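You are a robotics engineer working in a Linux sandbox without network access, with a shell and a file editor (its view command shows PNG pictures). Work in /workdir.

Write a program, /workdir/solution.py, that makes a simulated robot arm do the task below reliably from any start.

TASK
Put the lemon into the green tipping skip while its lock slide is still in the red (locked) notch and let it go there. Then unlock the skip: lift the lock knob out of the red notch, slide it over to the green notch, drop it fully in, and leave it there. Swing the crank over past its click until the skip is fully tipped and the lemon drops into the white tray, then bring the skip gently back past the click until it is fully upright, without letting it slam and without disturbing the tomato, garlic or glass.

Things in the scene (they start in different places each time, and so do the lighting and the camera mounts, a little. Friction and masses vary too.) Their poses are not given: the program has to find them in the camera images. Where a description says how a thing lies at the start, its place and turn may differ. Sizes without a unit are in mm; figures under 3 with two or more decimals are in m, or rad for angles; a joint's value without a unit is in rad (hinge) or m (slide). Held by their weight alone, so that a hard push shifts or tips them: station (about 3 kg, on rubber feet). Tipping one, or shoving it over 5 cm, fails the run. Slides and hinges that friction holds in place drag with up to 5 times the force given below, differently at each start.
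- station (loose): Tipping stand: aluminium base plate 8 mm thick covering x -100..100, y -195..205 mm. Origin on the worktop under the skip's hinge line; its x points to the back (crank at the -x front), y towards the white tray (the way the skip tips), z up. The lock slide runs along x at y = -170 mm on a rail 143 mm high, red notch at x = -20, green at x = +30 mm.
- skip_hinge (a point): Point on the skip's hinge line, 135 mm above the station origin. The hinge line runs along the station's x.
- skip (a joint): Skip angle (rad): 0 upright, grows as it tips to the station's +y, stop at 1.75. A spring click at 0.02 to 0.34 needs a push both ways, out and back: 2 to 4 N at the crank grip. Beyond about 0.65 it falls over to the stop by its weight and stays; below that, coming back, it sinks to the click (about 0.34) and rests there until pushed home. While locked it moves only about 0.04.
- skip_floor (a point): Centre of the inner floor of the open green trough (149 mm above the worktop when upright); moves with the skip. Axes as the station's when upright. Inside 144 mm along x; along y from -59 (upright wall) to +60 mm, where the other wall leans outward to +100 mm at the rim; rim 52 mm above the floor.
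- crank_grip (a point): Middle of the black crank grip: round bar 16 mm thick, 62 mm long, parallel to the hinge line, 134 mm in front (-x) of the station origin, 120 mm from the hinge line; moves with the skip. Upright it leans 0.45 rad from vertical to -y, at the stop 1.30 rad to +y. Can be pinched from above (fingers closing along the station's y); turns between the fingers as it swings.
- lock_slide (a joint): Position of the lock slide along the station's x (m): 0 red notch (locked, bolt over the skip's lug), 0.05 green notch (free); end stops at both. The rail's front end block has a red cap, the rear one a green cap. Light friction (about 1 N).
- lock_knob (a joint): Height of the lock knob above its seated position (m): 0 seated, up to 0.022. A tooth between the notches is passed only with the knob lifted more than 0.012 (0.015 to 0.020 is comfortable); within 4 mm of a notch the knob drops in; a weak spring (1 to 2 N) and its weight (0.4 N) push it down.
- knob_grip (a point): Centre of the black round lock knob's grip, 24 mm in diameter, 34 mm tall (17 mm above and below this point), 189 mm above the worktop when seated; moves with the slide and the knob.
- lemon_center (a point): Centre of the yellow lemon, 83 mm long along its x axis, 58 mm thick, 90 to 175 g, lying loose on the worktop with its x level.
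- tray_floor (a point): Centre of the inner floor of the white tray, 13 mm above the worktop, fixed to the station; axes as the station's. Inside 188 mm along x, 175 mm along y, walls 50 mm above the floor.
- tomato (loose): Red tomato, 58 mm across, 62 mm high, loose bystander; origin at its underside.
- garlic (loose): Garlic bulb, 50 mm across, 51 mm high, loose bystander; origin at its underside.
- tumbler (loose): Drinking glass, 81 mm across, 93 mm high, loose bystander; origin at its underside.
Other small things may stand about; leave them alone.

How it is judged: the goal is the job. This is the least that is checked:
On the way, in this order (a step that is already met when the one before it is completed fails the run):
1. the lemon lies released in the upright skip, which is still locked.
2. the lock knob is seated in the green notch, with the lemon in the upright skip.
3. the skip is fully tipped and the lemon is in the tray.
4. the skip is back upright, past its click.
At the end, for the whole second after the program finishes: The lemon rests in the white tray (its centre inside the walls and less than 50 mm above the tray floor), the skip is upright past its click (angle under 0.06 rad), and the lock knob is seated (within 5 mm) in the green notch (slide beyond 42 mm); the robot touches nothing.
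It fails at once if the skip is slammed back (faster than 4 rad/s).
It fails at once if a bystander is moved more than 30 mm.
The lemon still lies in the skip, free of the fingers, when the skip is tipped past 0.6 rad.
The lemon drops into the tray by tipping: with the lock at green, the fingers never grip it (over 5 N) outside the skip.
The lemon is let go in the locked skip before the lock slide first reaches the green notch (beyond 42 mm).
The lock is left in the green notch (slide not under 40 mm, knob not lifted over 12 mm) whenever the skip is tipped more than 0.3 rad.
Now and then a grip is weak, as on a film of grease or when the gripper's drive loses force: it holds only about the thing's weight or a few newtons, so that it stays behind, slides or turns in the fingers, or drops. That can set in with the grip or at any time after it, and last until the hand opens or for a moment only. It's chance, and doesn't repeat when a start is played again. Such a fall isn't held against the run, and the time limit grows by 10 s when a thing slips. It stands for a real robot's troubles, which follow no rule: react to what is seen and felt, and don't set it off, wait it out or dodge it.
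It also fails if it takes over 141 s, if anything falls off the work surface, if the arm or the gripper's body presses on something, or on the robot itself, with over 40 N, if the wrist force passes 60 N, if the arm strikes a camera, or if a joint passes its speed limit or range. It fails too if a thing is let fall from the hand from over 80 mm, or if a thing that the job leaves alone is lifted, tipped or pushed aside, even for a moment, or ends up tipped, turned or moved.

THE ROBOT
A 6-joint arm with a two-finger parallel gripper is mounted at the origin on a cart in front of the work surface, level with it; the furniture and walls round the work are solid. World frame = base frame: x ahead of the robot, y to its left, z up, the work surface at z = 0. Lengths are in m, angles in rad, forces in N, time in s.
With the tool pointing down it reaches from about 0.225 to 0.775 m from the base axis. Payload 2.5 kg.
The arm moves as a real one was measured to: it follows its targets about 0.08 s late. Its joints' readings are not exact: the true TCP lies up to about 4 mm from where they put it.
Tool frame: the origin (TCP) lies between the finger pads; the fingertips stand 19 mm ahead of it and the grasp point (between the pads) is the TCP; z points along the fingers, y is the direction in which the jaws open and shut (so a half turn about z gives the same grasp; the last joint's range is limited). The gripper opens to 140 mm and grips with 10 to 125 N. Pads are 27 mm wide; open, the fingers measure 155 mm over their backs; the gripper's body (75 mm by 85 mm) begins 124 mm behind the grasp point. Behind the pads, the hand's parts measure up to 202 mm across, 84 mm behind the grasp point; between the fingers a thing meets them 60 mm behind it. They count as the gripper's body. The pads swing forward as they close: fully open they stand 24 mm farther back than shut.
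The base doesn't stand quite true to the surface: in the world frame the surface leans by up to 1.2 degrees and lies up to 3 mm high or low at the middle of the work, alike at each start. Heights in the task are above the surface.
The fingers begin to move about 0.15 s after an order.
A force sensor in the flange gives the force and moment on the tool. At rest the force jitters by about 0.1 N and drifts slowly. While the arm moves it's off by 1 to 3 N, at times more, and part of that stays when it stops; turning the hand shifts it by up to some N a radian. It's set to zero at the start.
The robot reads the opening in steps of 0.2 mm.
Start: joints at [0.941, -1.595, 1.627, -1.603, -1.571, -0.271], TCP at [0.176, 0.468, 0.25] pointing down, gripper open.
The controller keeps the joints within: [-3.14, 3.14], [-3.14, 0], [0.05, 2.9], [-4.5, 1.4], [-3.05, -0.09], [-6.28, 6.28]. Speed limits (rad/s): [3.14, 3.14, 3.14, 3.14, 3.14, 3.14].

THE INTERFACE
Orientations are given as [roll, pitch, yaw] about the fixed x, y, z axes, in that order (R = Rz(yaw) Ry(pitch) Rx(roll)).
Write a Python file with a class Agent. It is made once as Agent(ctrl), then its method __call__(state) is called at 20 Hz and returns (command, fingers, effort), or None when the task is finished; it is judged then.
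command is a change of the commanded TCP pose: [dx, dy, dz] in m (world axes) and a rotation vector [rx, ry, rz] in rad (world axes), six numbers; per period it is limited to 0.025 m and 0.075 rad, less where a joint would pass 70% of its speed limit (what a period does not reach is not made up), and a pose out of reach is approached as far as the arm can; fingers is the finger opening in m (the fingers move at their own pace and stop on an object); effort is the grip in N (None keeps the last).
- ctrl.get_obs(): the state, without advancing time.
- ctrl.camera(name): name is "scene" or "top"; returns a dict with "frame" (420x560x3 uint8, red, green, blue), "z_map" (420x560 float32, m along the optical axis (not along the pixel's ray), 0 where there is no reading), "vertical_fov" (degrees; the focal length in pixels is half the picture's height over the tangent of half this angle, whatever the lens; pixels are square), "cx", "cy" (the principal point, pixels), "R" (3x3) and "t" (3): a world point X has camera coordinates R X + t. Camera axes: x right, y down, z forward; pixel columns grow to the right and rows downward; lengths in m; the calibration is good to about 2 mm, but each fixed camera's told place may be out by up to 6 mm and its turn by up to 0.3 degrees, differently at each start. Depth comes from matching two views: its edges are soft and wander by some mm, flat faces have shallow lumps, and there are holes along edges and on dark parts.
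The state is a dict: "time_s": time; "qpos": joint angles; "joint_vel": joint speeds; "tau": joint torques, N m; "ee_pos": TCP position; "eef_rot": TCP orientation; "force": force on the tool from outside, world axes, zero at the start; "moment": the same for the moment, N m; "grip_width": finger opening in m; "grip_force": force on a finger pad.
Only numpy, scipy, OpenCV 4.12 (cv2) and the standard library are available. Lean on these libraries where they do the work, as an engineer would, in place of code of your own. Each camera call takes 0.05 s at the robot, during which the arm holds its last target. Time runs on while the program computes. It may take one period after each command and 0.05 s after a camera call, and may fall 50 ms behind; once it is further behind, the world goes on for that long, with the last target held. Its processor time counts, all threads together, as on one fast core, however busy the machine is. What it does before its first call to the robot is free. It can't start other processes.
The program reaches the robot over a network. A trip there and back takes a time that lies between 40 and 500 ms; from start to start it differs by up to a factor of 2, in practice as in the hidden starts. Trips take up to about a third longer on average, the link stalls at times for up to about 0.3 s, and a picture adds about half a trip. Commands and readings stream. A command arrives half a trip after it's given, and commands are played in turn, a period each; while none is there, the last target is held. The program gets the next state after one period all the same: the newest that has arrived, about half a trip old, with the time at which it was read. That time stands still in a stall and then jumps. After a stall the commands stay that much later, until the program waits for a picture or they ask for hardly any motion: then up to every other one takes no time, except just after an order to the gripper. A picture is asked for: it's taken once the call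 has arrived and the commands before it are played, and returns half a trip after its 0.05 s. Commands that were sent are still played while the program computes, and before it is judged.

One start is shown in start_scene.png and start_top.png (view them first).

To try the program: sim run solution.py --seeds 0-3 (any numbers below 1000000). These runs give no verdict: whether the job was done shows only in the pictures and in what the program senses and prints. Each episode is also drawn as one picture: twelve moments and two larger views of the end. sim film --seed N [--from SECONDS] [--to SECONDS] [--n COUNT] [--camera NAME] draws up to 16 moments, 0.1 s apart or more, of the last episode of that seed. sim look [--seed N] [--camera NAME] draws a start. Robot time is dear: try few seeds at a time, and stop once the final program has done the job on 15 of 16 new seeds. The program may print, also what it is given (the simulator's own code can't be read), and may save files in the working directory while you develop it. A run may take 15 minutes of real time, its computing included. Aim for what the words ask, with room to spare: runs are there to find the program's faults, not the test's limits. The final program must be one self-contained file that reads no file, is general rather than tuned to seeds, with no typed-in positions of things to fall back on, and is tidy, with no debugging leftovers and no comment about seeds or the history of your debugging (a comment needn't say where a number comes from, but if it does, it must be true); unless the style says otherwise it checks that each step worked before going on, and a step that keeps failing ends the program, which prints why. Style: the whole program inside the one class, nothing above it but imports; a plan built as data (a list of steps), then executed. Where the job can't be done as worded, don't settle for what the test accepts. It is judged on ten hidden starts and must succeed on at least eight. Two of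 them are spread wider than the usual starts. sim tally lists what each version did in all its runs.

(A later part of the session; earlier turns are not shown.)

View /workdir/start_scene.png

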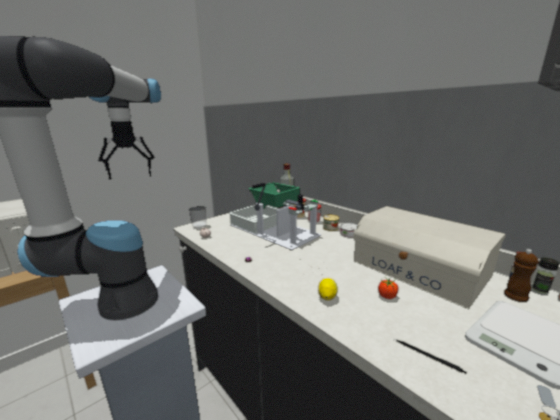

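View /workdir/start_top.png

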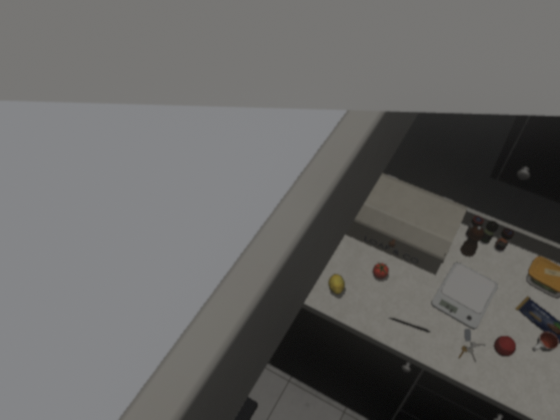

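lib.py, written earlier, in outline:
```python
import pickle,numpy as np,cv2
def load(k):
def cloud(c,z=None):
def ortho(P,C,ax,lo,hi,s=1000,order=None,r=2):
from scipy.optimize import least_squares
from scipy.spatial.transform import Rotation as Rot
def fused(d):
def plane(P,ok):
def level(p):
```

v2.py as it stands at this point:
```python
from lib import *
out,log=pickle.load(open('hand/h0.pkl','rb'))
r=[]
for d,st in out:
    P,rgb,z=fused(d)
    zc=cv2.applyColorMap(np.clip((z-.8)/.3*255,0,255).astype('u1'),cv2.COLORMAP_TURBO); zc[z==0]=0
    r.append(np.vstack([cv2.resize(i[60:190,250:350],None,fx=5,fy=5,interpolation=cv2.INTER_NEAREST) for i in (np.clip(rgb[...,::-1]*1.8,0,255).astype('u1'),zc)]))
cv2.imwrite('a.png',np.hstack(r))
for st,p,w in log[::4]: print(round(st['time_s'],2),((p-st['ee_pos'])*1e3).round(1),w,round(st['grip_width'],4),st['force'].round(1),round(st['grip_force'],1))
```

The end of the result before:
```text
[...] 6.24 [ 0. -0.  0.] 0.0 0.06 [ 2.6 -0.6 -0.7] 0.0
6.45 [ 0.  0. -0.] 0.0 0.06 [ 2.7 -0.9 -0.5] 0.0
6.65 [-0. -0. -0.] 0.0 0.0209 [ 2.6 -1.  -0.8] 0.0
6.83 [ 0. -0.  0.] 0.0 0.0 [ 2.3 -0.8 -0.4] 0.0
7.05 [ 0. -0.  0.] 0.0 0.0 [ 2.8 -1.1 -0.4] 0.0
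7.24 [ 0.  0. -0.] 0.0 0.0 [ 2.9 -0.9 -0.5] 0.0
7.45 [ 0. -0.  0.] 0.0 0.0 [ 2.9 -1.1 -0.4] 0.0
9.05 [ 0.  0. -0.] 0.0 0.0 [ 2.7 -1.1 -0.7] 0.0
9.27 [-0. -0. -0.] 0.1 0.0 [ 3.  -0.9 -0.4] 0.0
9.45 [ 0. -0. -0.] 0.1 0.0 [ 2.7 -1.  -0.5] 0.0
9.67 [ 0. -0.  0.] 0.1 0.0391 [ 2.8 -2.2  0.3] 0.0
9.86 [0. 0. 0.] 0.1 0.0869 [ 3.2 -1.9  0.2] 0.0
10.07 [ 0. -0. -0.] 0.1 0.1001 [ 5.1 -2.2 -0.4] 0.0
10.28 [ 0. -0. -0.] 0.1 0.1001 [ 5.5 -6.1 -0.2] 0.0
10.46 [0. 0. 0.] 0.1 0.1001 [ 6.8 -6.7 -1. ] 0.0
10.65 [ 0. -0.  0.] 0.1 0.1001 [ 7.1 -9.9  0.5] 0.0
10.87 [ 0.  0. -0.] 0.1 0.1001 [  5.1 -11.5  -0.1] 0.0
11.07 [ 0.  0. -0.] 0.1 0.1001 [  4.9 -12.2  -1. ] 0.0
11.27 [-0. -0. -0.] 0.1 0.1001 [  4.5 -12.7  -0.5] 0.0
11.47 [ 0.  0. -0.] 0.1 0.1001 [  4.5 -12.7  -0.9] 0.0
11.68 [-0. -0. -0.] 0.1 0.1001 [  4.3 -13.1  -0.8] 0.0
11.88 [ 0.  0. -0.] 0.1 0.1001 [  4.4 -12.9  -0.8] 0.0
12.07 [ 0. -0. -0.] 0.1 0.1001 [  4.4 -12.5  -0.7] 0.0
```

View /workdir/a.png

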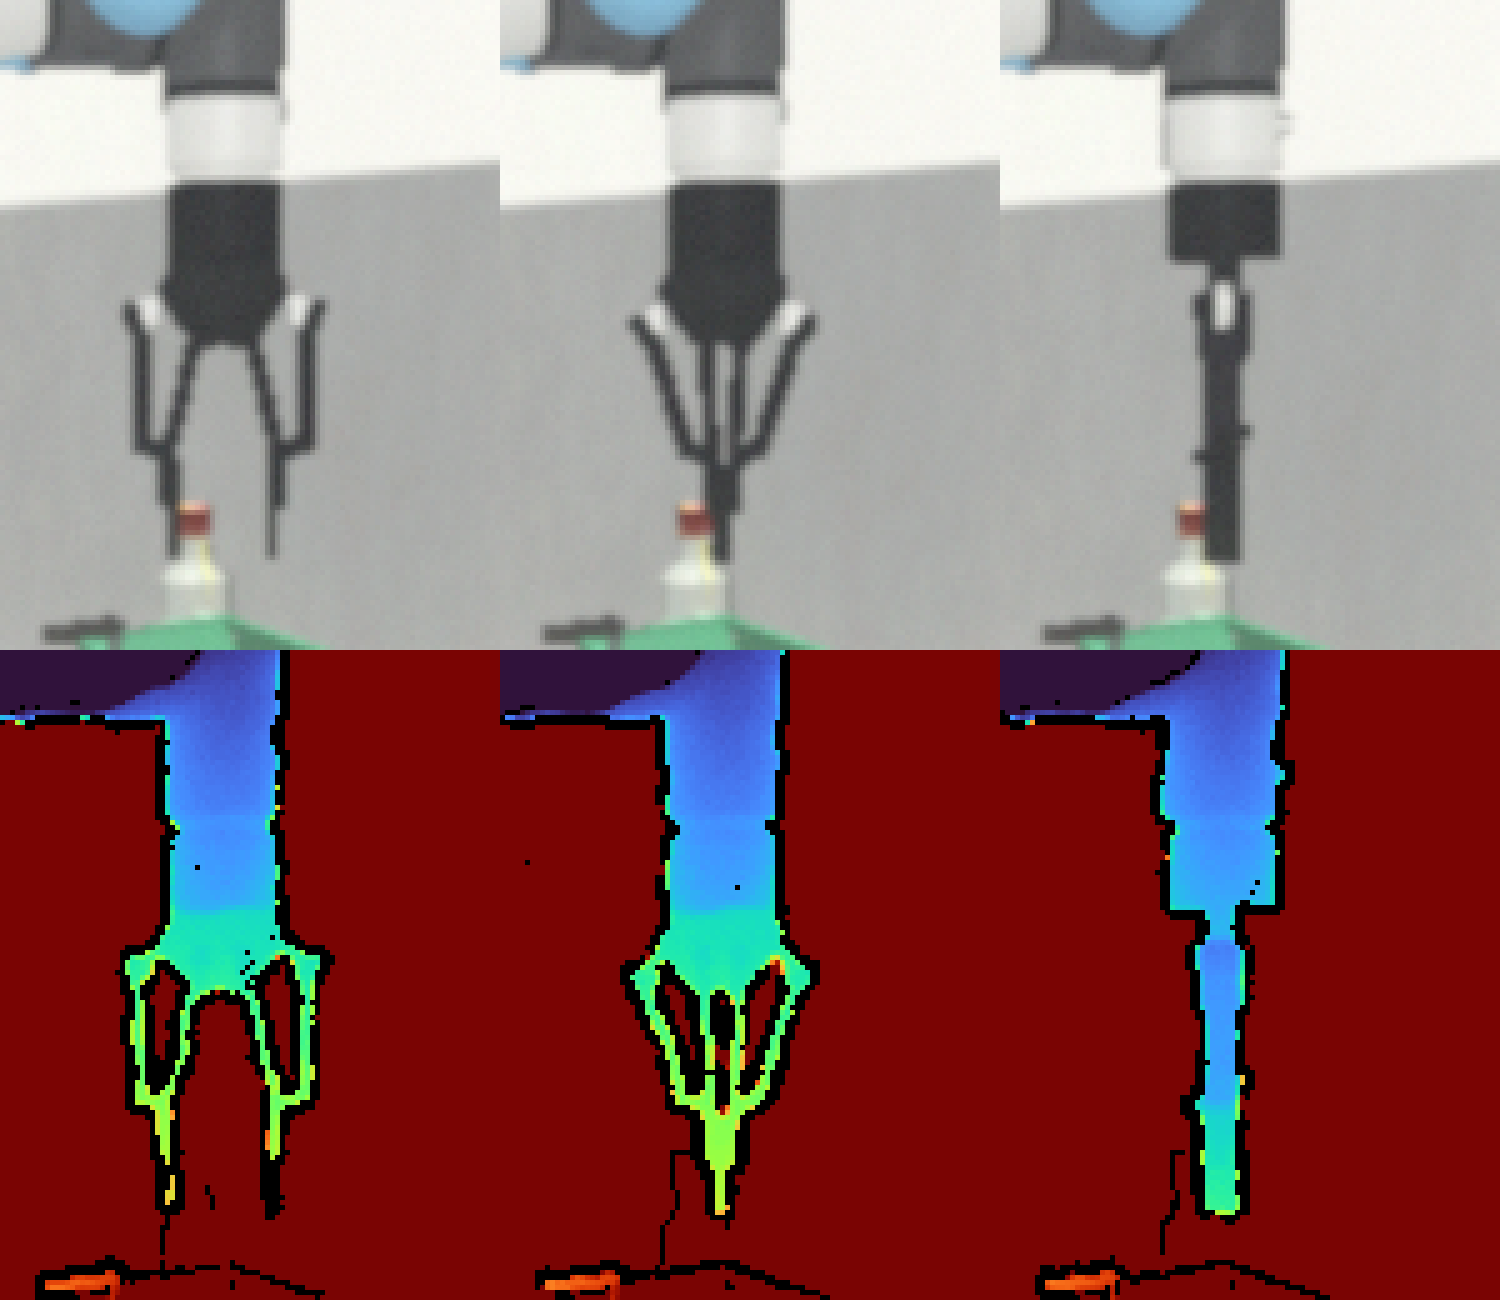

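```bash
cd /workdir; cat > v2.py <<'E'
from lib import *
from scipy.ndimage import minimum_filter,maximum_filter, map_coordinates
ims=[]
for k in range(3):
  out,log=pickle.load(open(f'hand/h{k}.pkl','rb'))
  row=[]
  for d,st in out:
    P,rgb,z=fused(d);cam=-d[0]['R'].T@d[0]['t']
    D=P-st['ee_pos'];v=st['ee_pos']-cam;v[2]=0;v/=np.linalg.norm(v);u=np.array([v[1],-v[0],0])
    S=np.stack([D@u,D@v,D[...,2]],-1)
    m=(z>0)&(np.hypot(S[...,0],S[...,1])<.11)&(S[...,2]>-.04)&(S[...,2]<.28)
    inner=(maximum_filter(z,3)-minimum_filter(z,3)<.03)
    s=''
    for lo,hi in((.17,.2),(.22,.255)):
        B=S[m&inner&(S[...,2]>lo)&(S[...,2]<hi)]
        r=least_squares(lambda x:np.hypot(*(B[:,:2]-x[:2]).T)-.0375,[0,0],loss='cauchy',f_scale=.002)
        r2=least_squares(lambda x:np.hypot(*(B[:,:2]-x[:2]).T)-x[2],[0,0,.0375],loss='cauchy',f_scale=.002)
        s+=f' {len(B)} {(r.x*1e3).round(1)} {(r2.x*1e3).round(1)}'
    B=S[m&(S[...,2]<.01)]
    print(k,s,'tip',(np.median(B,0)*1e3).round(1) if len(B) else 0,B[:,2].min().round(4) if len(B) else 0, 'plane z',(plane(P,z>0)@[.55,-.1,1]).round(4))
    row.append(ortho(S[m],np.clip(rgb[m]*1.5+60,0,255),(0,2),(-.1,-.04),(.1,.28),1500,-S[m][:,1],2))
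    row.append(ortho(S[m],np.clip(rgb[m]*1.5+60,0,255),(1,2),(-.1,-.04),(.1,.28),1500,-S[m][:,1],1))
  im=np.hstack(row)
  for h in np.arange(-.02,.28,.02): y=int((.28-h)*1500);cv2.line(im,(0,y),(1800,y),(130,90,90));cv2.putText(im,'%d'%round(h*1e3),(0,y),0,.35,(0,255,255))
  ims.append(im)
cv2.imwrite('a.png',np.vstack(ims))
E
python3 v2.py
```

View /workdir/a.png

View /workdir/pics/film_13_0.png

```text
0  194 [ 1.6 -0.6] [  4.3 -22.8  18.6] 214 [ 3.9 -1.7] [ 3.9  0.4 39.4] tip [-31.2  19.9  -2. ] -0.0118 plane z 0.0017
0  188 [ 1.4 -0.4] [  4.  -23.1  18.3] 218 [ 4.3 -1.7] [ 4.3 -0.1 39. ] tip [  4.1 -10.4  -3.2] -0.021 plane z 0.0017
0  81 [ 3.  -1.2] [ 3.1  0.5 39.1] 220 [ 3.9 -1.4] [ 3.9  0.6 39.3] tip [  3.9 -56.1   2.3] -0.0115 plane z 0.0017
1  137 [0.5 3. ] [ 0.3 -3.8 31.8] 236 [1.6 2.2] [ 1.6  0.5 36. ] tip [34.7  0.1 -1.6] -0.0106 plane z -0.0035
1  170 [0.6 2.8] [-1.6 -9.1 26.6] 237 [2.  2.4] [ 2.   0.4 35.8] tip [ 1.  -5.7 -2.7] -0.0135 plane z -0.0035
1  121 [0.8 2.3] [ 0.8  2.9 38. ] 240 [1.5 2.9] [ 1.5  2.6 37.3] tip [  0.8 -51.7   2.7] -0.0083 plane z -0.0034
2  164 [-3.9  2.5] [-3.6 -5.1 30.8] 215 [-3.2  1.4] [-3.2  2.7 38.6] tip [-36.3  18.8  -7.5] -0.0168 plane z -0.0033
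2  115 [-3.5  3.1] [ -5.5 -14.8  20.9] 216 [-2.7  1.7] [-2.7  2.5 38.2] tip [-5.9 -2.5 -5.6] -0.0206 plane z -0.0032
2  98 [-4.7  2. ] [-4.7  2.2 37.6] 211 [-4.1  1.7] [-4.   3.9 39.5] tip [ -7.  -47.5   1.5] -0.0067 plane z -0.0033
```

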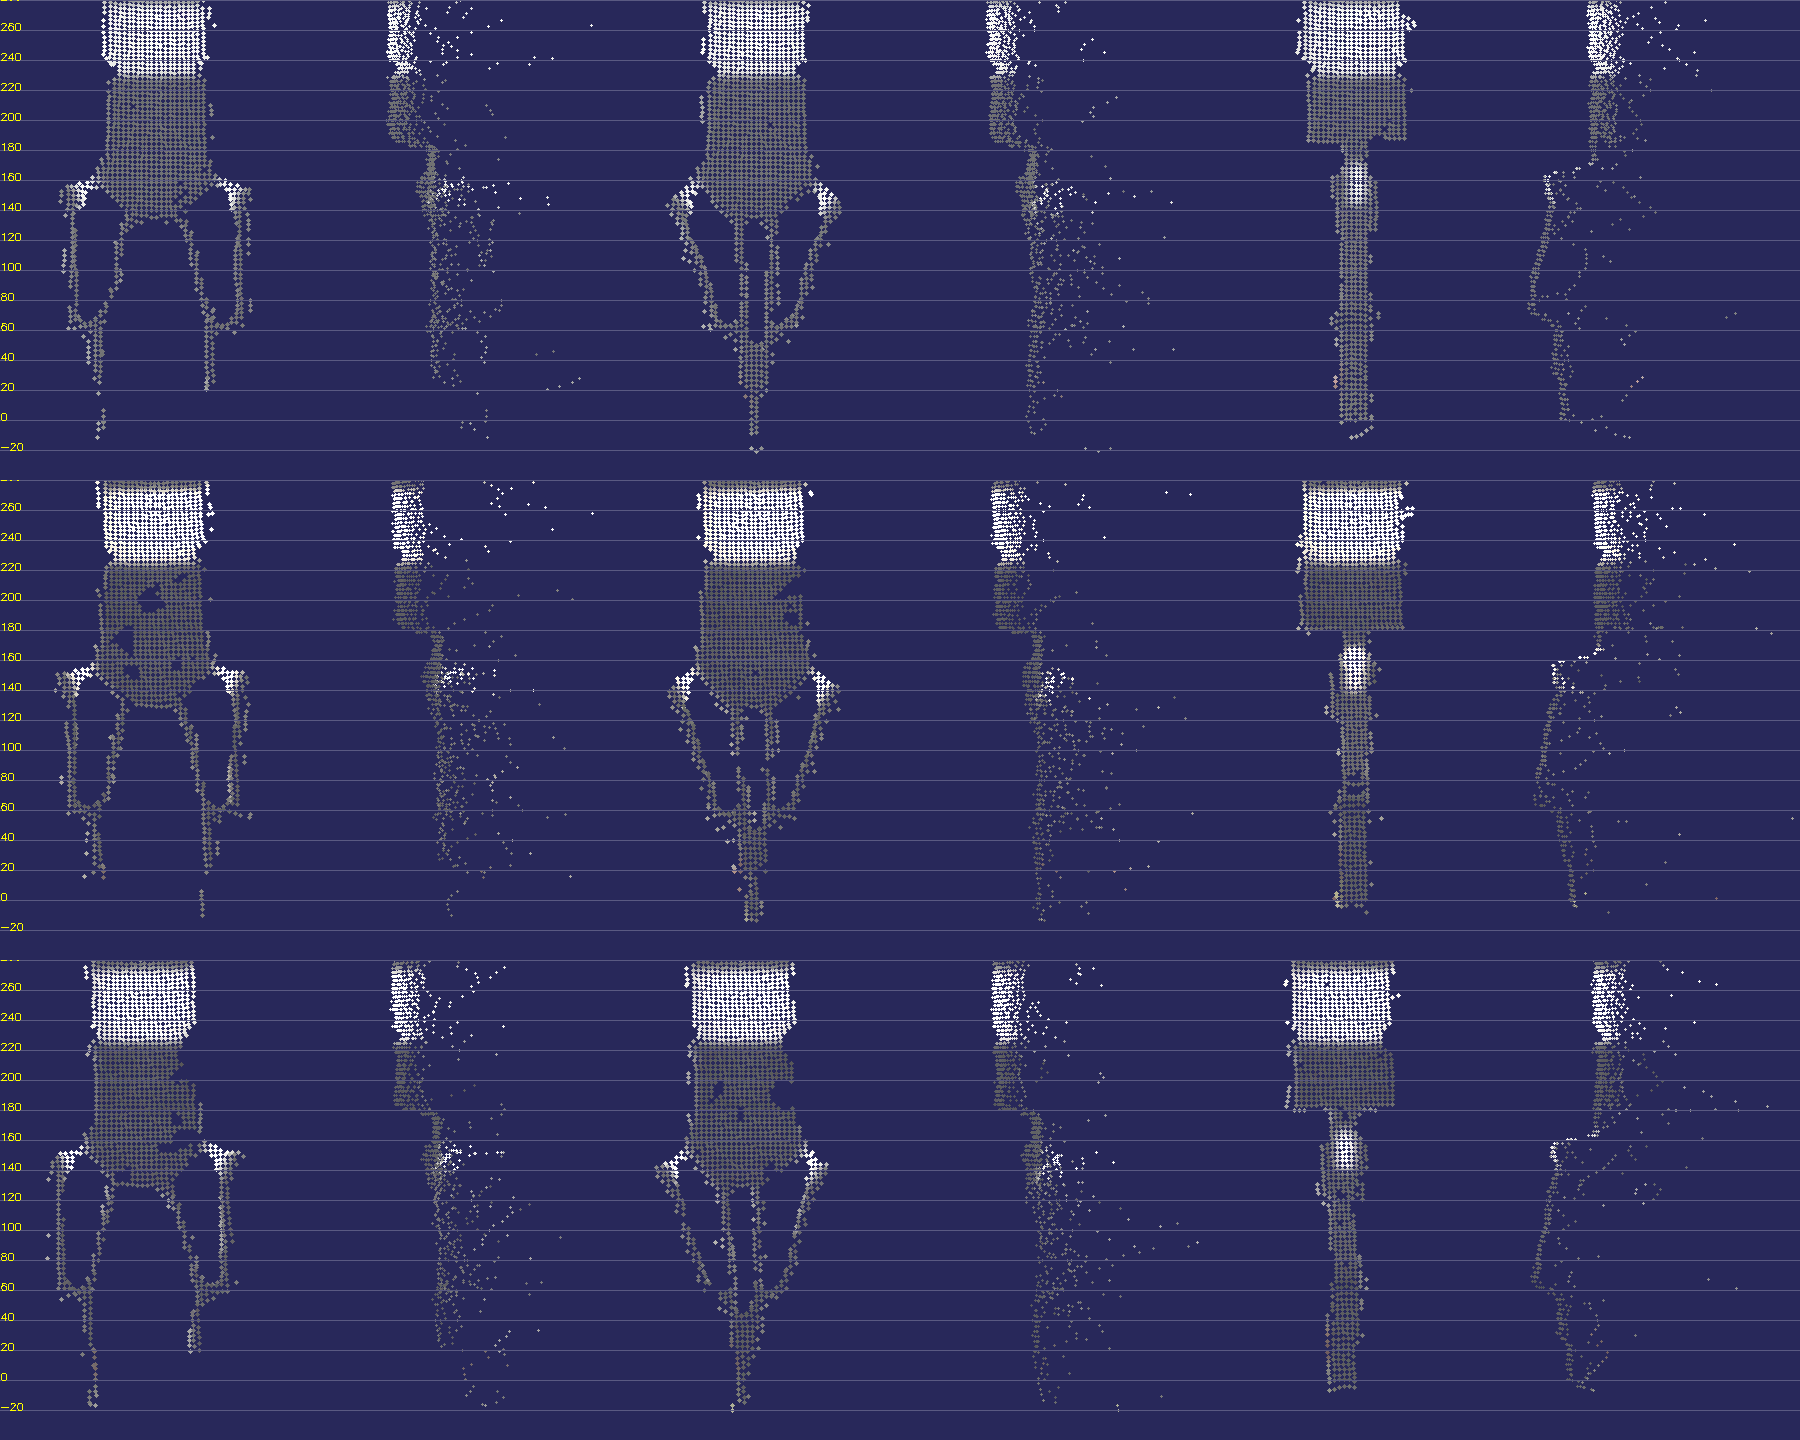

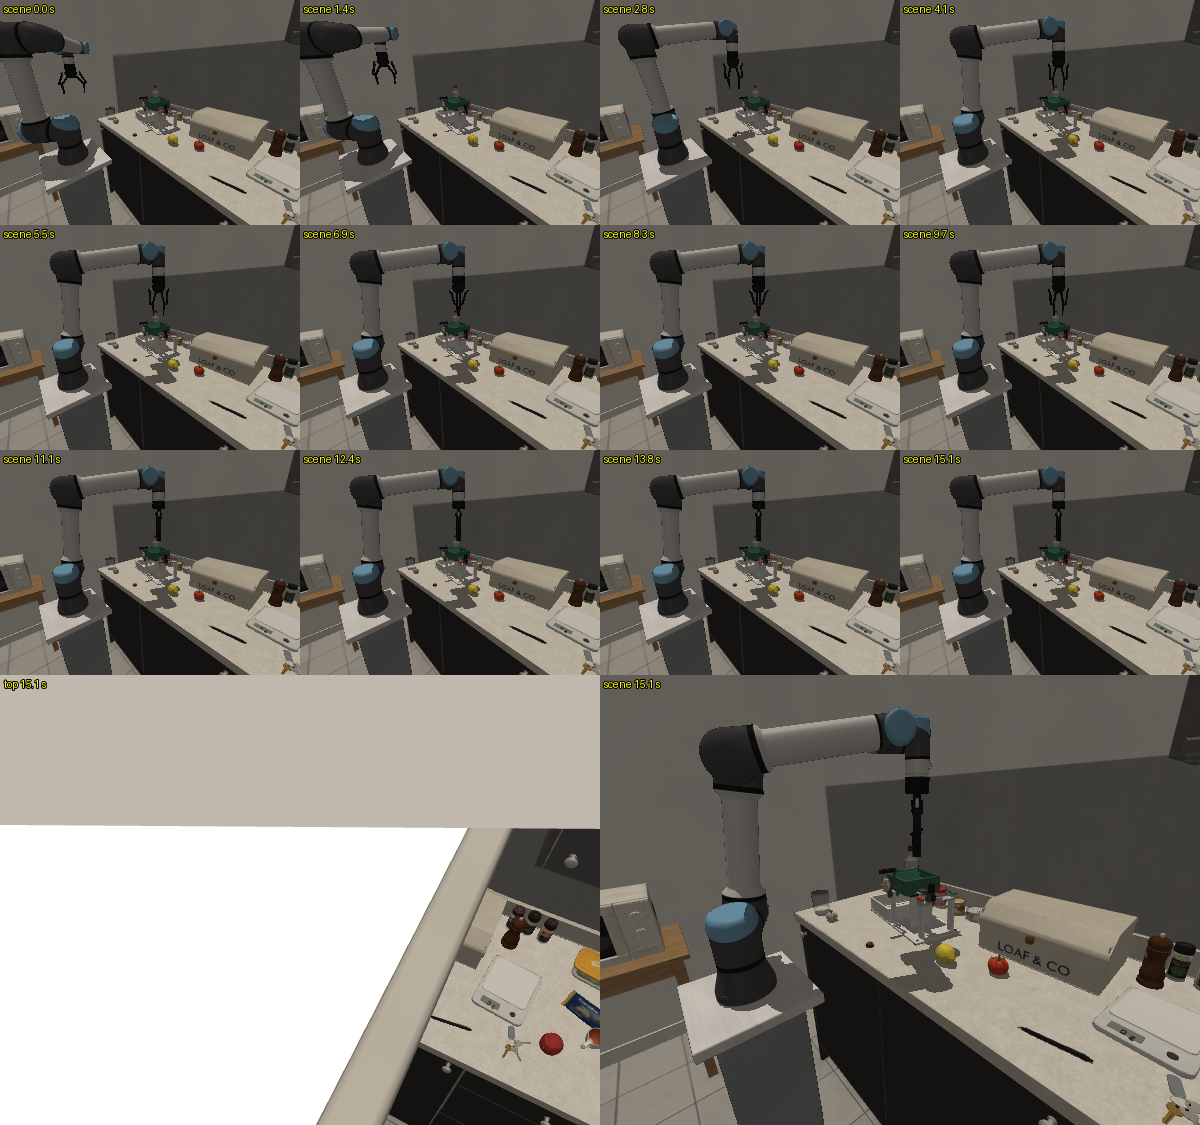

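```bash
cd /workdir; cat > see.part <<'E'
    # ------------------------------------------------------------------ seeing

    def look(self, frames=2):
        """Fuse a few pictures of the scene camera (furniture hides the station from the top one)."""
        shots = [self.ctrl.camera("scene") for _ in range(frames)]
        cam = shots[-1]
        depths = np.array([s["z_map"] for s in shots])
        z = depths.sum(0) / np.maximum((depths > 0).sum(0), 1)
        self.rgb = np.mean([s["frame"] for s in shots], axis=0).astype(np.float32)
        self.hsv = cv2.cvtColor(self.rgb / 255, cv2.COLOR_RGB2HSV)
        focal = z.shape[0] / 2 / np.tan(np.radians(cam["vertical_fov"]) / 2)
        self.K = np.array([[focal, 0, cam["cx"]], [0, focal, cam["cy"]], [0, 0, 1]])
        self.cam_R, self.eye = cam["R"], -cam["R"].T @ cam["t"]
        v, u = np.indices(z.shape)
        self.points = self.eye + self.rays(u, v) * z[..., None]
        self.valid = z > 0
        self.solid = self.valid & (ndimage.maximum_filter(z, 3) - ndimage.minimum_filter(z, 3) < 0.035)

    def rays(self, u, v):
        return np.stack([u, v, np.ones_like(u)], -1) @ (np.linalg.inv(self.K).T @ self.cam_R)

    def sample(self, image, points):
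        """Values of a one-channel image where the given world points appear."""
        p = (points - self.eye) @ (self.K @ self.cam_R).T
        return ndimage.map_coordinates(image, [p[..., 1] / p[..., 2], p[..., 0] / p[..., 2]], order=1)

    def view_axes(self, point):
        """Level unit vectors away from the camera and across its line of sight."""
        away = np.append((point - self.eye)[:2], 0)
        away /= np.linalg.norm(away)
        return away, np.cross(away, self.UP)

    def fit_worktop(self):
        p = self.points[self.solid][::5]
        reach = np.hypot(p[:, 0], p[:, 1])
        p = p[(p[:, 0] > 0.3) & (reach < 0.9) & (abs(p[:, 2]) < 0.025)]
        rows = np.c_[p[:, :2], np.ones(len(p))]
        keep = np.ones(len(p), bool)
        for band in (0.01, 0.005, 0.003, 0.003, 0.003):
            self.plane = np.linalg.lstsq(rows[keep], p[keep, 2], rcond=None)[0]
            keep = abs(rows @ self.plane - p[:, 2]) < band
        self.lean = Rotation.from_rotvec([self.plane[1], -self.plane[0], 0])

    def height(self, p):
        return p[..., 2] - p[..., :2] @ self.plane[:2] - self.plane[2]

    def on_worktop(self, x, y, yaw):
        """Origin and axes of a frame that stands on the worktop."""
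        return np.array([x, y, self.plane @ [x, y, 1]]), (self.lean * Rotation.from_euler("z", yaw)).as_matrix()

    def to_station(self, p, pose=None):
        origin, axes = self.on_worktop(*(self.station if pose is None else pose))
        return (p - origin) @ axes

    def from_station(self, p):
        origin, axes = self.on_worktop(*self.station)
        return origin + np.asarray(p) @ axes.T

    def tipped(self, p, angle):
        """Station points turned about the hinge line by a skip angle."""
        return Rotation.from_rotvec([-angle, 0, 0]).apply(p - self.HINGE) + self.HINGE

    @staticmethod
    def face_distance(p, faces):
        """Distance of points to the nearest of some rectangles (corner, edge, edge)."""
        best = np.full(len(p), np.inf)
        for corner, a, b in np.array(faces) / 1000:
            d = p - corner
            d = d - np.outer(np.clip(d @ a / (a @ a), 0, 1), a) - np.outer(np.clip(d @ b / (b @ b), 0, 1), b)
            best = np.minimum(best, np.einsum("ij,ij->i", d, d))
        return np.sqrt(best)

    def green(self):
        hue, saturation = self.hsv[..., 0], self.hsv[..., 1]
        return (hue > 105) & (hue < 185) & (saturation > 0.22)

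    def guess_station(self):
        """Rough station pose from the largest green thing at the upright skip's height."""
        h = self.height(self.points)
        mask = self.green() & self.valid & (h > 0.14) & (h < 0.21)
        labels, count = ndimage.label(ndimage.binary_dilation(mask, iterations=2))
        if count == 0:
            return False
        p = self.points[mask & (labels == np.bincount(labels[mask]).argmax())][::2]
        fits = [least_squares(lambda q: self.face_distance(self.to_station(p, q), self.SKIP_FACES),
                              [*np.median(p[:, :2], axis=0) + 0.03 * self.view_axes(p[0])[0][:2], yaw],
                              loss="cauchy", f_scale=0.004, x_scale=[1, 1, 10], max_nfev=25)
                for yaw in (-0.6, -0.2, 0.2, 0.6)]
        self.station = min(fits, key=lambda fit: fit.cost).x
        return True

    def fit_station(self):
        """Refine the station's pose and measure the skip's angle. False if the model doesn't match."""
        p, green = self.points[self.solid], self.green()[self.solid]
        local = self.to_station(p)
        around = (abs(local[:, 0]) < 0.12) & (abs(local[:, 1]) < 0.23) & (local[:, 2] > 0.02) & (local[:, 2] < 0.26)
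        on_skip = around & green & (np.hypot(local[:, 1], local[:, 2] - self.HINGE[2]) < 0.125)
        skip, stand = p[on_skip], p[around & ~green]
        stand = stand[self.face_distance(self.to_station(stand), self.STAND_FACES) < 0.02]
        if len(skip) < 80 or len(stand) < 150:
            return False

        def skip_error(q):
            return self.face_distance(self.tipped(self.to_station(skip, q[:3]), -q[3]), self.SKIP_FACES)

        def error(q):
            return np.r_[skip_error(q), self.face_distance(self.to_station(stand, q[:3]), self.STAND_FACES)]

        angle = min(np.arange(0, 1.8, 0.07), key=lambda a: np.minimum(skip_error([*self.station, a]), 0.01).sum())
        fit = least_squares(error, [*self.station, angle], loss="cauchy", f_scale=0.003,
                            x_scale=[1, 1, 8, 15], ftol=1e-4, max_nfev=25)
        if np.median(fit.fun) > 0.004:
            return False
        self.station, self.angle = fit.x[:3], fit.x[3]
        return True

    def fit_knob(self):
        """Slide position and knob lift at which the dark knob's outline fits the picture best."""
        away, across = self.view_axes(self.from_station(self.KNOB))
        sight = self.from_station(self.KNOB) - self.eye
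        top = 0.017 + 0.011 * abs(sight[2]) / np.hypot(*sight[:2])
        edge = [(0.012 * side * across + z * self.UP, side * across)
                for side in (-1, 1) for z in (-0.004, 0, 0.004, 0.008, 0.012)]
        edge += [(u * across + top * self.UP, self.UP) for u in np.linspace(-0.006, 0.006, 5)]
        spots, outward = np.array(edge).transpose(1, 0, 2)
        slide, lift = np.meshgrid(np.arange(-0.008, 0.058, 0.0005), np.arange(-0.006, 0.026, 0.0005))
        spots = self.from_station(self.KNOB + np.stack([slide, 0 * slide, lift], -1))[..., None, :] + spots
        shade = np.log(self.rgb.max(-1) + 5)
        inside, outside = (self.sample(shade, spots + step * outward) for step in (-0.004, 0.004))
        score = np.tanh(1.5 * (outside - inside)).mean(-1) - 0.3 * inside.mean(-1)
        return slide.flat[score.argmax()], lift.flat[score.argmax()]

    def yellow_blobs(self):
        """Masks of the lemon-coloured things of at most a lemon's size within reach, largest first."""
        hue, saturation = self.hsv[..., 0], self.hsv[..., 1]
        labels, count = ndimage.label((hue > 42) & (hue < 72) & (saturation > 0.45) & (self.hsv[..., 2] > 0.15))
        sizes = np.bincount(labels.ravel(), minlength=count + 1)[1:]
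        blobs = []
        for index in np.argsort(-sizes)[:12]:
            mask = labels == index + 1
            p = self.points[mask & self.valid]
            if len(p) >= 8:
                middle = np.median(p, axis=0)
                compact = np.percentile(np.linalg.norm(p - middle, axis=1), 70) < 0.05
                if compact and np.hypot(*middle[:2]) < 0.8 and np.median(saturation[mask]) > 0.6:
                    blobs.append((mask, middle))
        return blobs

    def fit_lemon(self, mask):
        """Centre and yaw of a level ellipsoid fitted to a blob's depth and outline, and the misfit."""
        p = self.points[mask & self.valid]
        middle = np.median(p, axis=0)
        fine = cv2.resize(cv2.GaussianBlur(mask.astype(np.float32), (0, 0), 0.7), None, fx=3, fy=3) > 0.5
        outline = max(cv2.findContours(fine.astype(np.uint8), cv2.RETR_EXTERNAL, cv2.CHAIN_APPROX_NONE)[0], key=len)
        rays = self.rays(*((outline[:, 0] - 1) / 3).T)

        def error(q):
            scale = Rotation.from_euler("z", q[3]).as_matrix() / self.LEMON
            eye, d = (self.eye - q[:3]) @ scale, rays @ scale
            miss = np.linalg.norm(np.cross(eye, d), axis=1) / np.linalg.norm(d, axis=1)
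            return (np.r_[np.linalg.norm((p - q[:3]) @ scale, axis=1), miss] - 1) * self.LEMON[1]

        start = middle + 0.022 * (middle - self.eye) / np.linalg.norm(middle - self.eye)
        fit = min((least_squares(error, [*start, yaw], loss="cauchy", f_scale=0.002, x_scale=[1, 1, 1, 60], ftol=1e-4)
                   for yaw in (0, 1, 2)), key=lambda f: f.cost)
        return fit.x[:3], fit.x[3], np.median(abs(fit.fun))

    def fit_hand(self, tcp):
        """Where the camera sees the downward hand, less where the arm says it is; None if unseen."""
        d = self.points[self.solid] - tcp
        d = d[(np.hypot(d[:, 0], d[:, 1]) < 0.06) & (abs(d[:, 2] - self.SEAM) < 0.03)]
        if len(d) < 60:
            return None
        axis = least_squares(lambda q: np.hypot(*(d[:, :2] - q).T) - self.WRIST_RADIUS, [0, 0],
                             loss="cauchy", f_scale=0.002).x
        away, across = self.view_axes(tcp)
        heights = self.SEAM + np.arange(-0.025, 0.025, 0.0005)
        strip = [self.WRIST_RADIUS * (np.sin(a) * across - np.cos(a) * away) for a in np.linspace(-0.6, 0.6, 9)]
        spots = tcp + np.append(axis, 0) + heights[:, None, None] * self.UP + np.array(strip)
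        profile = self.sample(self.rgb.mean(-1), spots).mean(1)
        rise = ndimage.gaussian_filter1d(profile, 5, order=1)
        return np.append(axis, heights[rise.argmax()] - self.SEAM)
E
cat > head.part <<'E'
import cv2
import numpy as np
from scipy import ndimage
from scipy.optimize import least_squares
from scipy.spatial.transform import Rotation


class Agent:
    UP = np.array([0.0, 0.0, 1.0])
    HINGE = np.array([0.0, 0.0, 0.135])
    KNOB = np.array([-0.020, -0.170, 0.189])
    LEMON = np.array([0.038, 0.029, 0.029])
    WRIST_RADIUS = 0.0375
    SEAM = 0.227
    SKIP_FACES = [
        [(-75, -86.5, 146), (0, 125, 0), (0, 0, 55)],
        [(-75, 37, 146), (0, 41, 54), (0, -30, 23)],
        [(72, -86.5, 146), (0, 150, 0), (0, 0, 55)],
        [(-75, -86.5, 146), (150, 0, 0), (0, 0, 55)],
        [(-75, 35.5, 149), (150, 0, 0), (0, 40, 52)],
        [(-75, -86.5, 146), (150, 0, 0), (0, 122, 0)],
    ]
    STAND_FACES = [
        [(-97, 23, 8), (0, 181, 0), (0, 0, 55)],
        [(-97, 23, 8), (194, 0, 0), (0, 0, 55)],
        [(-97, 201.5, 8), (194, 0, 0), (0, 0, 55)],
        [(-48, -75, 8), (96, 0, 0), (0, 0, 120)],
        [(-89, -14, 8), (0, 28, 0), (0, 0, 140)],
        [(-66, -182, 8), (0, 24, 0), (0, 0, 135)],
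        [(-66, -182, 8), (14, 0, 0), (0, 0, 135)],
        [(62, -182, 8), (0, 24, 0), (0, 0, 135)],
        [(62, -182, 8), (14, 0, 0), (0, 0, 135)],
    ]
E
cat head.part see.part > per.py
cat > t.py <<'E'
import pickle,time,sys,numpy as np,cv2
from per import *
class C:
    def __init__(s,d): s.d=d;s.i=0
    def camera(s,n): s.i+=1; return s.d[s.i%len(s.d)]
ims=[];acc=[]
for k in range(8):
    a=Agent();a.ctrl=C(pickle.load(open(f'data/c{k}.pkl','rb')))
    t=time.time();a.look(3);a.fit_worktop();a.guess_station();g=a.station.copy();t1=time.time();ok=a.fit_station();t2=time.time()
    print(k,g.round(4),a.station.round(4),ok,round(a.angle,3),'knob',np.round(a.fit_knob(),4),'t',round(t1-t,2),round(t2-t1,2))
    acc.append(a.to_station(a.points[a.solid]))
    for m,mid in a.yellow_blobs():
        c,yaw,e=a.fit_lemon(m);print('    ',m.sum(),c.round(4),a.height(c).round(4),round(yaw%np.pi,2),round(e,4),np.median(a.hsv[m],0).round(2),a.to_station(c).round(3))
    m,_=a.yellow_blobs()[0];c,yaw,e=a.fit_lemon(m)
    v,u=np.array(np.nonzero(m)).mean(1).astype(int)
    im=cv2.resize(a.rgb[v-18:v+18,u-18:u+18,::-1],None,fx=10,fy=10,interpolation=cv2.INTER_CUBIC).clip(0,255).astype('u1')
    R=Rotation.from_euler('z',yaw).as_matrix();r=np.random.randn(4000,3);r/=np.linalg.norm(r,axis=1)[:,None]
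    def pr(P):
        p=(P-a.eye)@(a.K@a.cam_R).T;return ((p[:,:2]/p[:,2:]-[u-18,v-18]+.5)*10).astype(np.int32)
    cv2.polylines(im,[cv2.convexHull(pr(c+(r*a.LEMON)@R.T))],True,(255,0,0));cv2.polylines(im,[pr(np.array([c-R[:,0]*.0415,c+R[:,0]*.0415]))],False,(0,0,255))
    ims.append(im)
cv2.imwrite('a.png',np.vstack([np.hstack(ims[:4]),np.hstack(ims[4:])]))
for f in Agent.SKIP_FACES+Agent.STAND_FACES:
    c,e1,e2=np.array(f)/1000;n=np.cross(e1,e2);n/=np.linalg.norm(n);o=[]
    for P in acc:
        d=P-c;m=(abs(d@e1/(e1@e1)-.5)<.45)&(abs(d@e2/(e2@e2)-.5)<.4)&(abs(d@n)<.007)
        o.append(np.median(d[m]@n)*1e3 if m.sum()>5 else np.nan)
    print(f[0],n.round(1),np.round(o,1))
for k in range(3):
  for d,st in pickle.load(open(f'hand/h{k}.pkl','rb'))[0]:
    a=Agent();a.ctrl=C(d);a.look(2);off=a.fit_hand(st['ee_pos']);s=''
    if st['grip_width']<.01:
        hs=np.arange(-.04,.01,.0005);aw,ac=a.view_axes(st['ee_pos'])
        s=a.sample(a.rgb.mean(-1),st['ee_pos']+off+hs[:,None]*a.UP-aw*.0135)
        s=hs[ndimage.gaussian_filter1d(s,4,order=1).argmin()]
    print(k,(off*1e3).round(1),s)
E
python3 t.py
```

View /workdir/a.png

```text
0 [ 0.6495  0.0274 -0.2314] [ 0.649   0.0279 -0.2091] True -0.011 knob [ 0.001  -0.0055] t 0.13 0.12
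     225 [ 0.5043 -0.2777  0.0328] 0.0302 1.16 0.0013 [53.73  0.6   0.74] [-0.078 -0.329  0.03 ]
1 [0.5483 0.072  0.194 ] [0.5485 0.0719 0.2042] True -0.002 knob [-0.0005 -0.0045] t 0.1 0.16
     256 [ 0.557 -0.252  0.027] 0.0293 0.15 0.0009 [53.43  0.94  0.81] [-0.057 -0.319  0.029]
     16 [ 0.5773 -0.5631  0.0375] 0.0372 1.62 0.0017 [54.9   0.67  0.43] [-0.1   -0.628  0.037]
2 [ 0.6338 -0.0269 -0.1842] [ 0.6337 -0.0261 -0.1672] True -0.014 knob [-0.0005 -0.006 ] t 0.08 0.05
     234 [ 0.4163 -0.1623  0.0257] 0.0295 0.57 0.001 [53.49  1.    0.7 ] [-0.192 -0.171  0.03 ]
     9 [ 0.5183 -0.4059  0.0317] 0.0333 2.46 0.0018 [50.22  0.64  0.45] [-0.05  -0.394  0.033]
3 [0.6233 0.129  0.0367] [0.6235 0.13   0.0452] True -0.023 knob [-0.002  -0.0055] t 0.11 0.11
     241 [ 0.5189 -0.2845  0.0272] 0.0285 0.9 0.0013 [54.81  0.95  0.76] [-0.123 -0.41   0.029]
     12 [ 0.5829 -0.4725  0.0214] 0.0197 0.71 0.0018 [51.85  0.63  0.46] [-0.068 -0.6    0.02 ]
4 [ 0.662   0.0154 -0.1015] [ 0.6616  0.0154 -0.0834] True -0.002 knob [-0.0015 -0.006 ] t 0.07 0.05
     292 [ 0.4686 -0.2204  0.0264] 0.0295 1.78 0.0011 [52.78  1.    0.77] [-0.173 -0.251  0.03 ]
     8 [ 0.5411 -0.4361  0.0418] 0.0418 2.11 0.0014 [49.47  0.72  0.41] [-0.082 -0.46   0.042]
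5 [ 0.6152  0.1265 -0.1815] [ 0.6151  0.1266 -0.1756] True -0.01 knob [ 0.0015 -0.006 ] t 0.07 0.03
     265 [ 0.4573 -0.3144  0.0294] 0.0283 1.05 0.0013 [53.74  0.72  0.8 ] [-0.078 -0.462  0.028]
6 [ 0.6074  0.1466 -0.1382] [ 0.6072  0.1482 -0.1143] True -0.023 knob [ 0.002 -0.006] t 0.08 0.07
     235 [ 0.4347 -0.1497  0.0239] 0.0296 0.25 0.0012 [52.37  0.74  0.73] [-0.137 -0.316  0.03 ]
7 [ 0.6203  0.0256 -0.0511] [ 0.6206  0.0255 -0.0474] True -0.004 knob [-0.001 -0.006] t 0.09 0.11
     257 [ 0.5541 -0.2702  0.0332] 0.029 0.13 0.0009 [52.33  0.71  0.77] [-0.052 -0.299  0.029]
(-75, -86.5, 146) [1. 0. 0.] [-0.8 -0.4 -1.1 -0.9 -0.7 -0.3 -1.3 -0.2]
(-75, 37, 146) [ 1.  0. -0.] [ nan -0.8  1.   0.4  0.1  nan  nan -1.8]
(72, -86.5, 146) [1. 0. 0.] [ 1.6 -0.3  0.3 -0.2  2.2 -0.8  0.7 -0.2]
(-75, -86.5, 146) [ 0. -1.  0.] [-0.2 -0.4  0.6  0.7 -0.5 -0.1  1.3 -0. ]
(-75, 35.5, 149) [ 0.  -0.8  0.6] [2.  1.7 1.6 3.2 1.2 1.9 2.2 0.8]
(-75, -86.5, 146) [0. 0. 1.] [nan nan nan nan nan nan nan nan]
(-97, 23, 8) [1. 0. 0.] [-0.1 -0.5 -0.4  0.3  0.2 -0.4 -0.2 -0. ]
(-97, 23, 8) [ 0. -1.  0.] [ 1.7  0.3 -0.5  1.   1.8  1.   1.3  0.6]
(-97, 201.5, 8) [ 0. -1.  0.] [-0.   0.2  0.2 -0.6  0.3  0.8 -0.3  1.1]
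(-48, -75, 8) [ 0. -1.  0.] [0.5 0.5 1.2 0.4 0.3 0.7 0.4 0.3]
(-89, -14, 8) [1. 0. 0.] [ 0.2  0.7  1.2  1.  -0.8  0.   0.9  0.5]
(-66, -182, 8) [1. 0. 0.] [-0.4  0.2  0.8 -0.4  0.1 -0.   0.8 -0.4]
(-66, -182, 8) [ 0. -1.  0.] [-2.2 -2.2 -1.5 -3.  -3.1 -1.1 -3.1 -2.4]
(62, -182, 8) [1. 0. 0.] [2.5 1.8 0.4 1.8 2.5 1.2 2.8 1.8]
(62, -182, 8) [ 0. -1.  0.] [-3.7 -4.5 -2.1 -3.9 -3.1 -3.1 -3.5 -2.8]
0 [ 1.8 -3.7  2. ] 
0 [ 1.5 -3.3  2.5] -0.014499999999999978
0 [ 1.6 -3.6  2. ] 
1 [ 3.   0.6 -2.5] 
1 [ 3.   0.4 -2.5] -0.013499999999999977
1 [ 3.1  0.9 -2.5] 
2 [-1.5  4.2 -2. ] 
2 [-1.5  3.9 -2. ] -0.014499999999999978
2 [-2.2  5.  -2. ]
```

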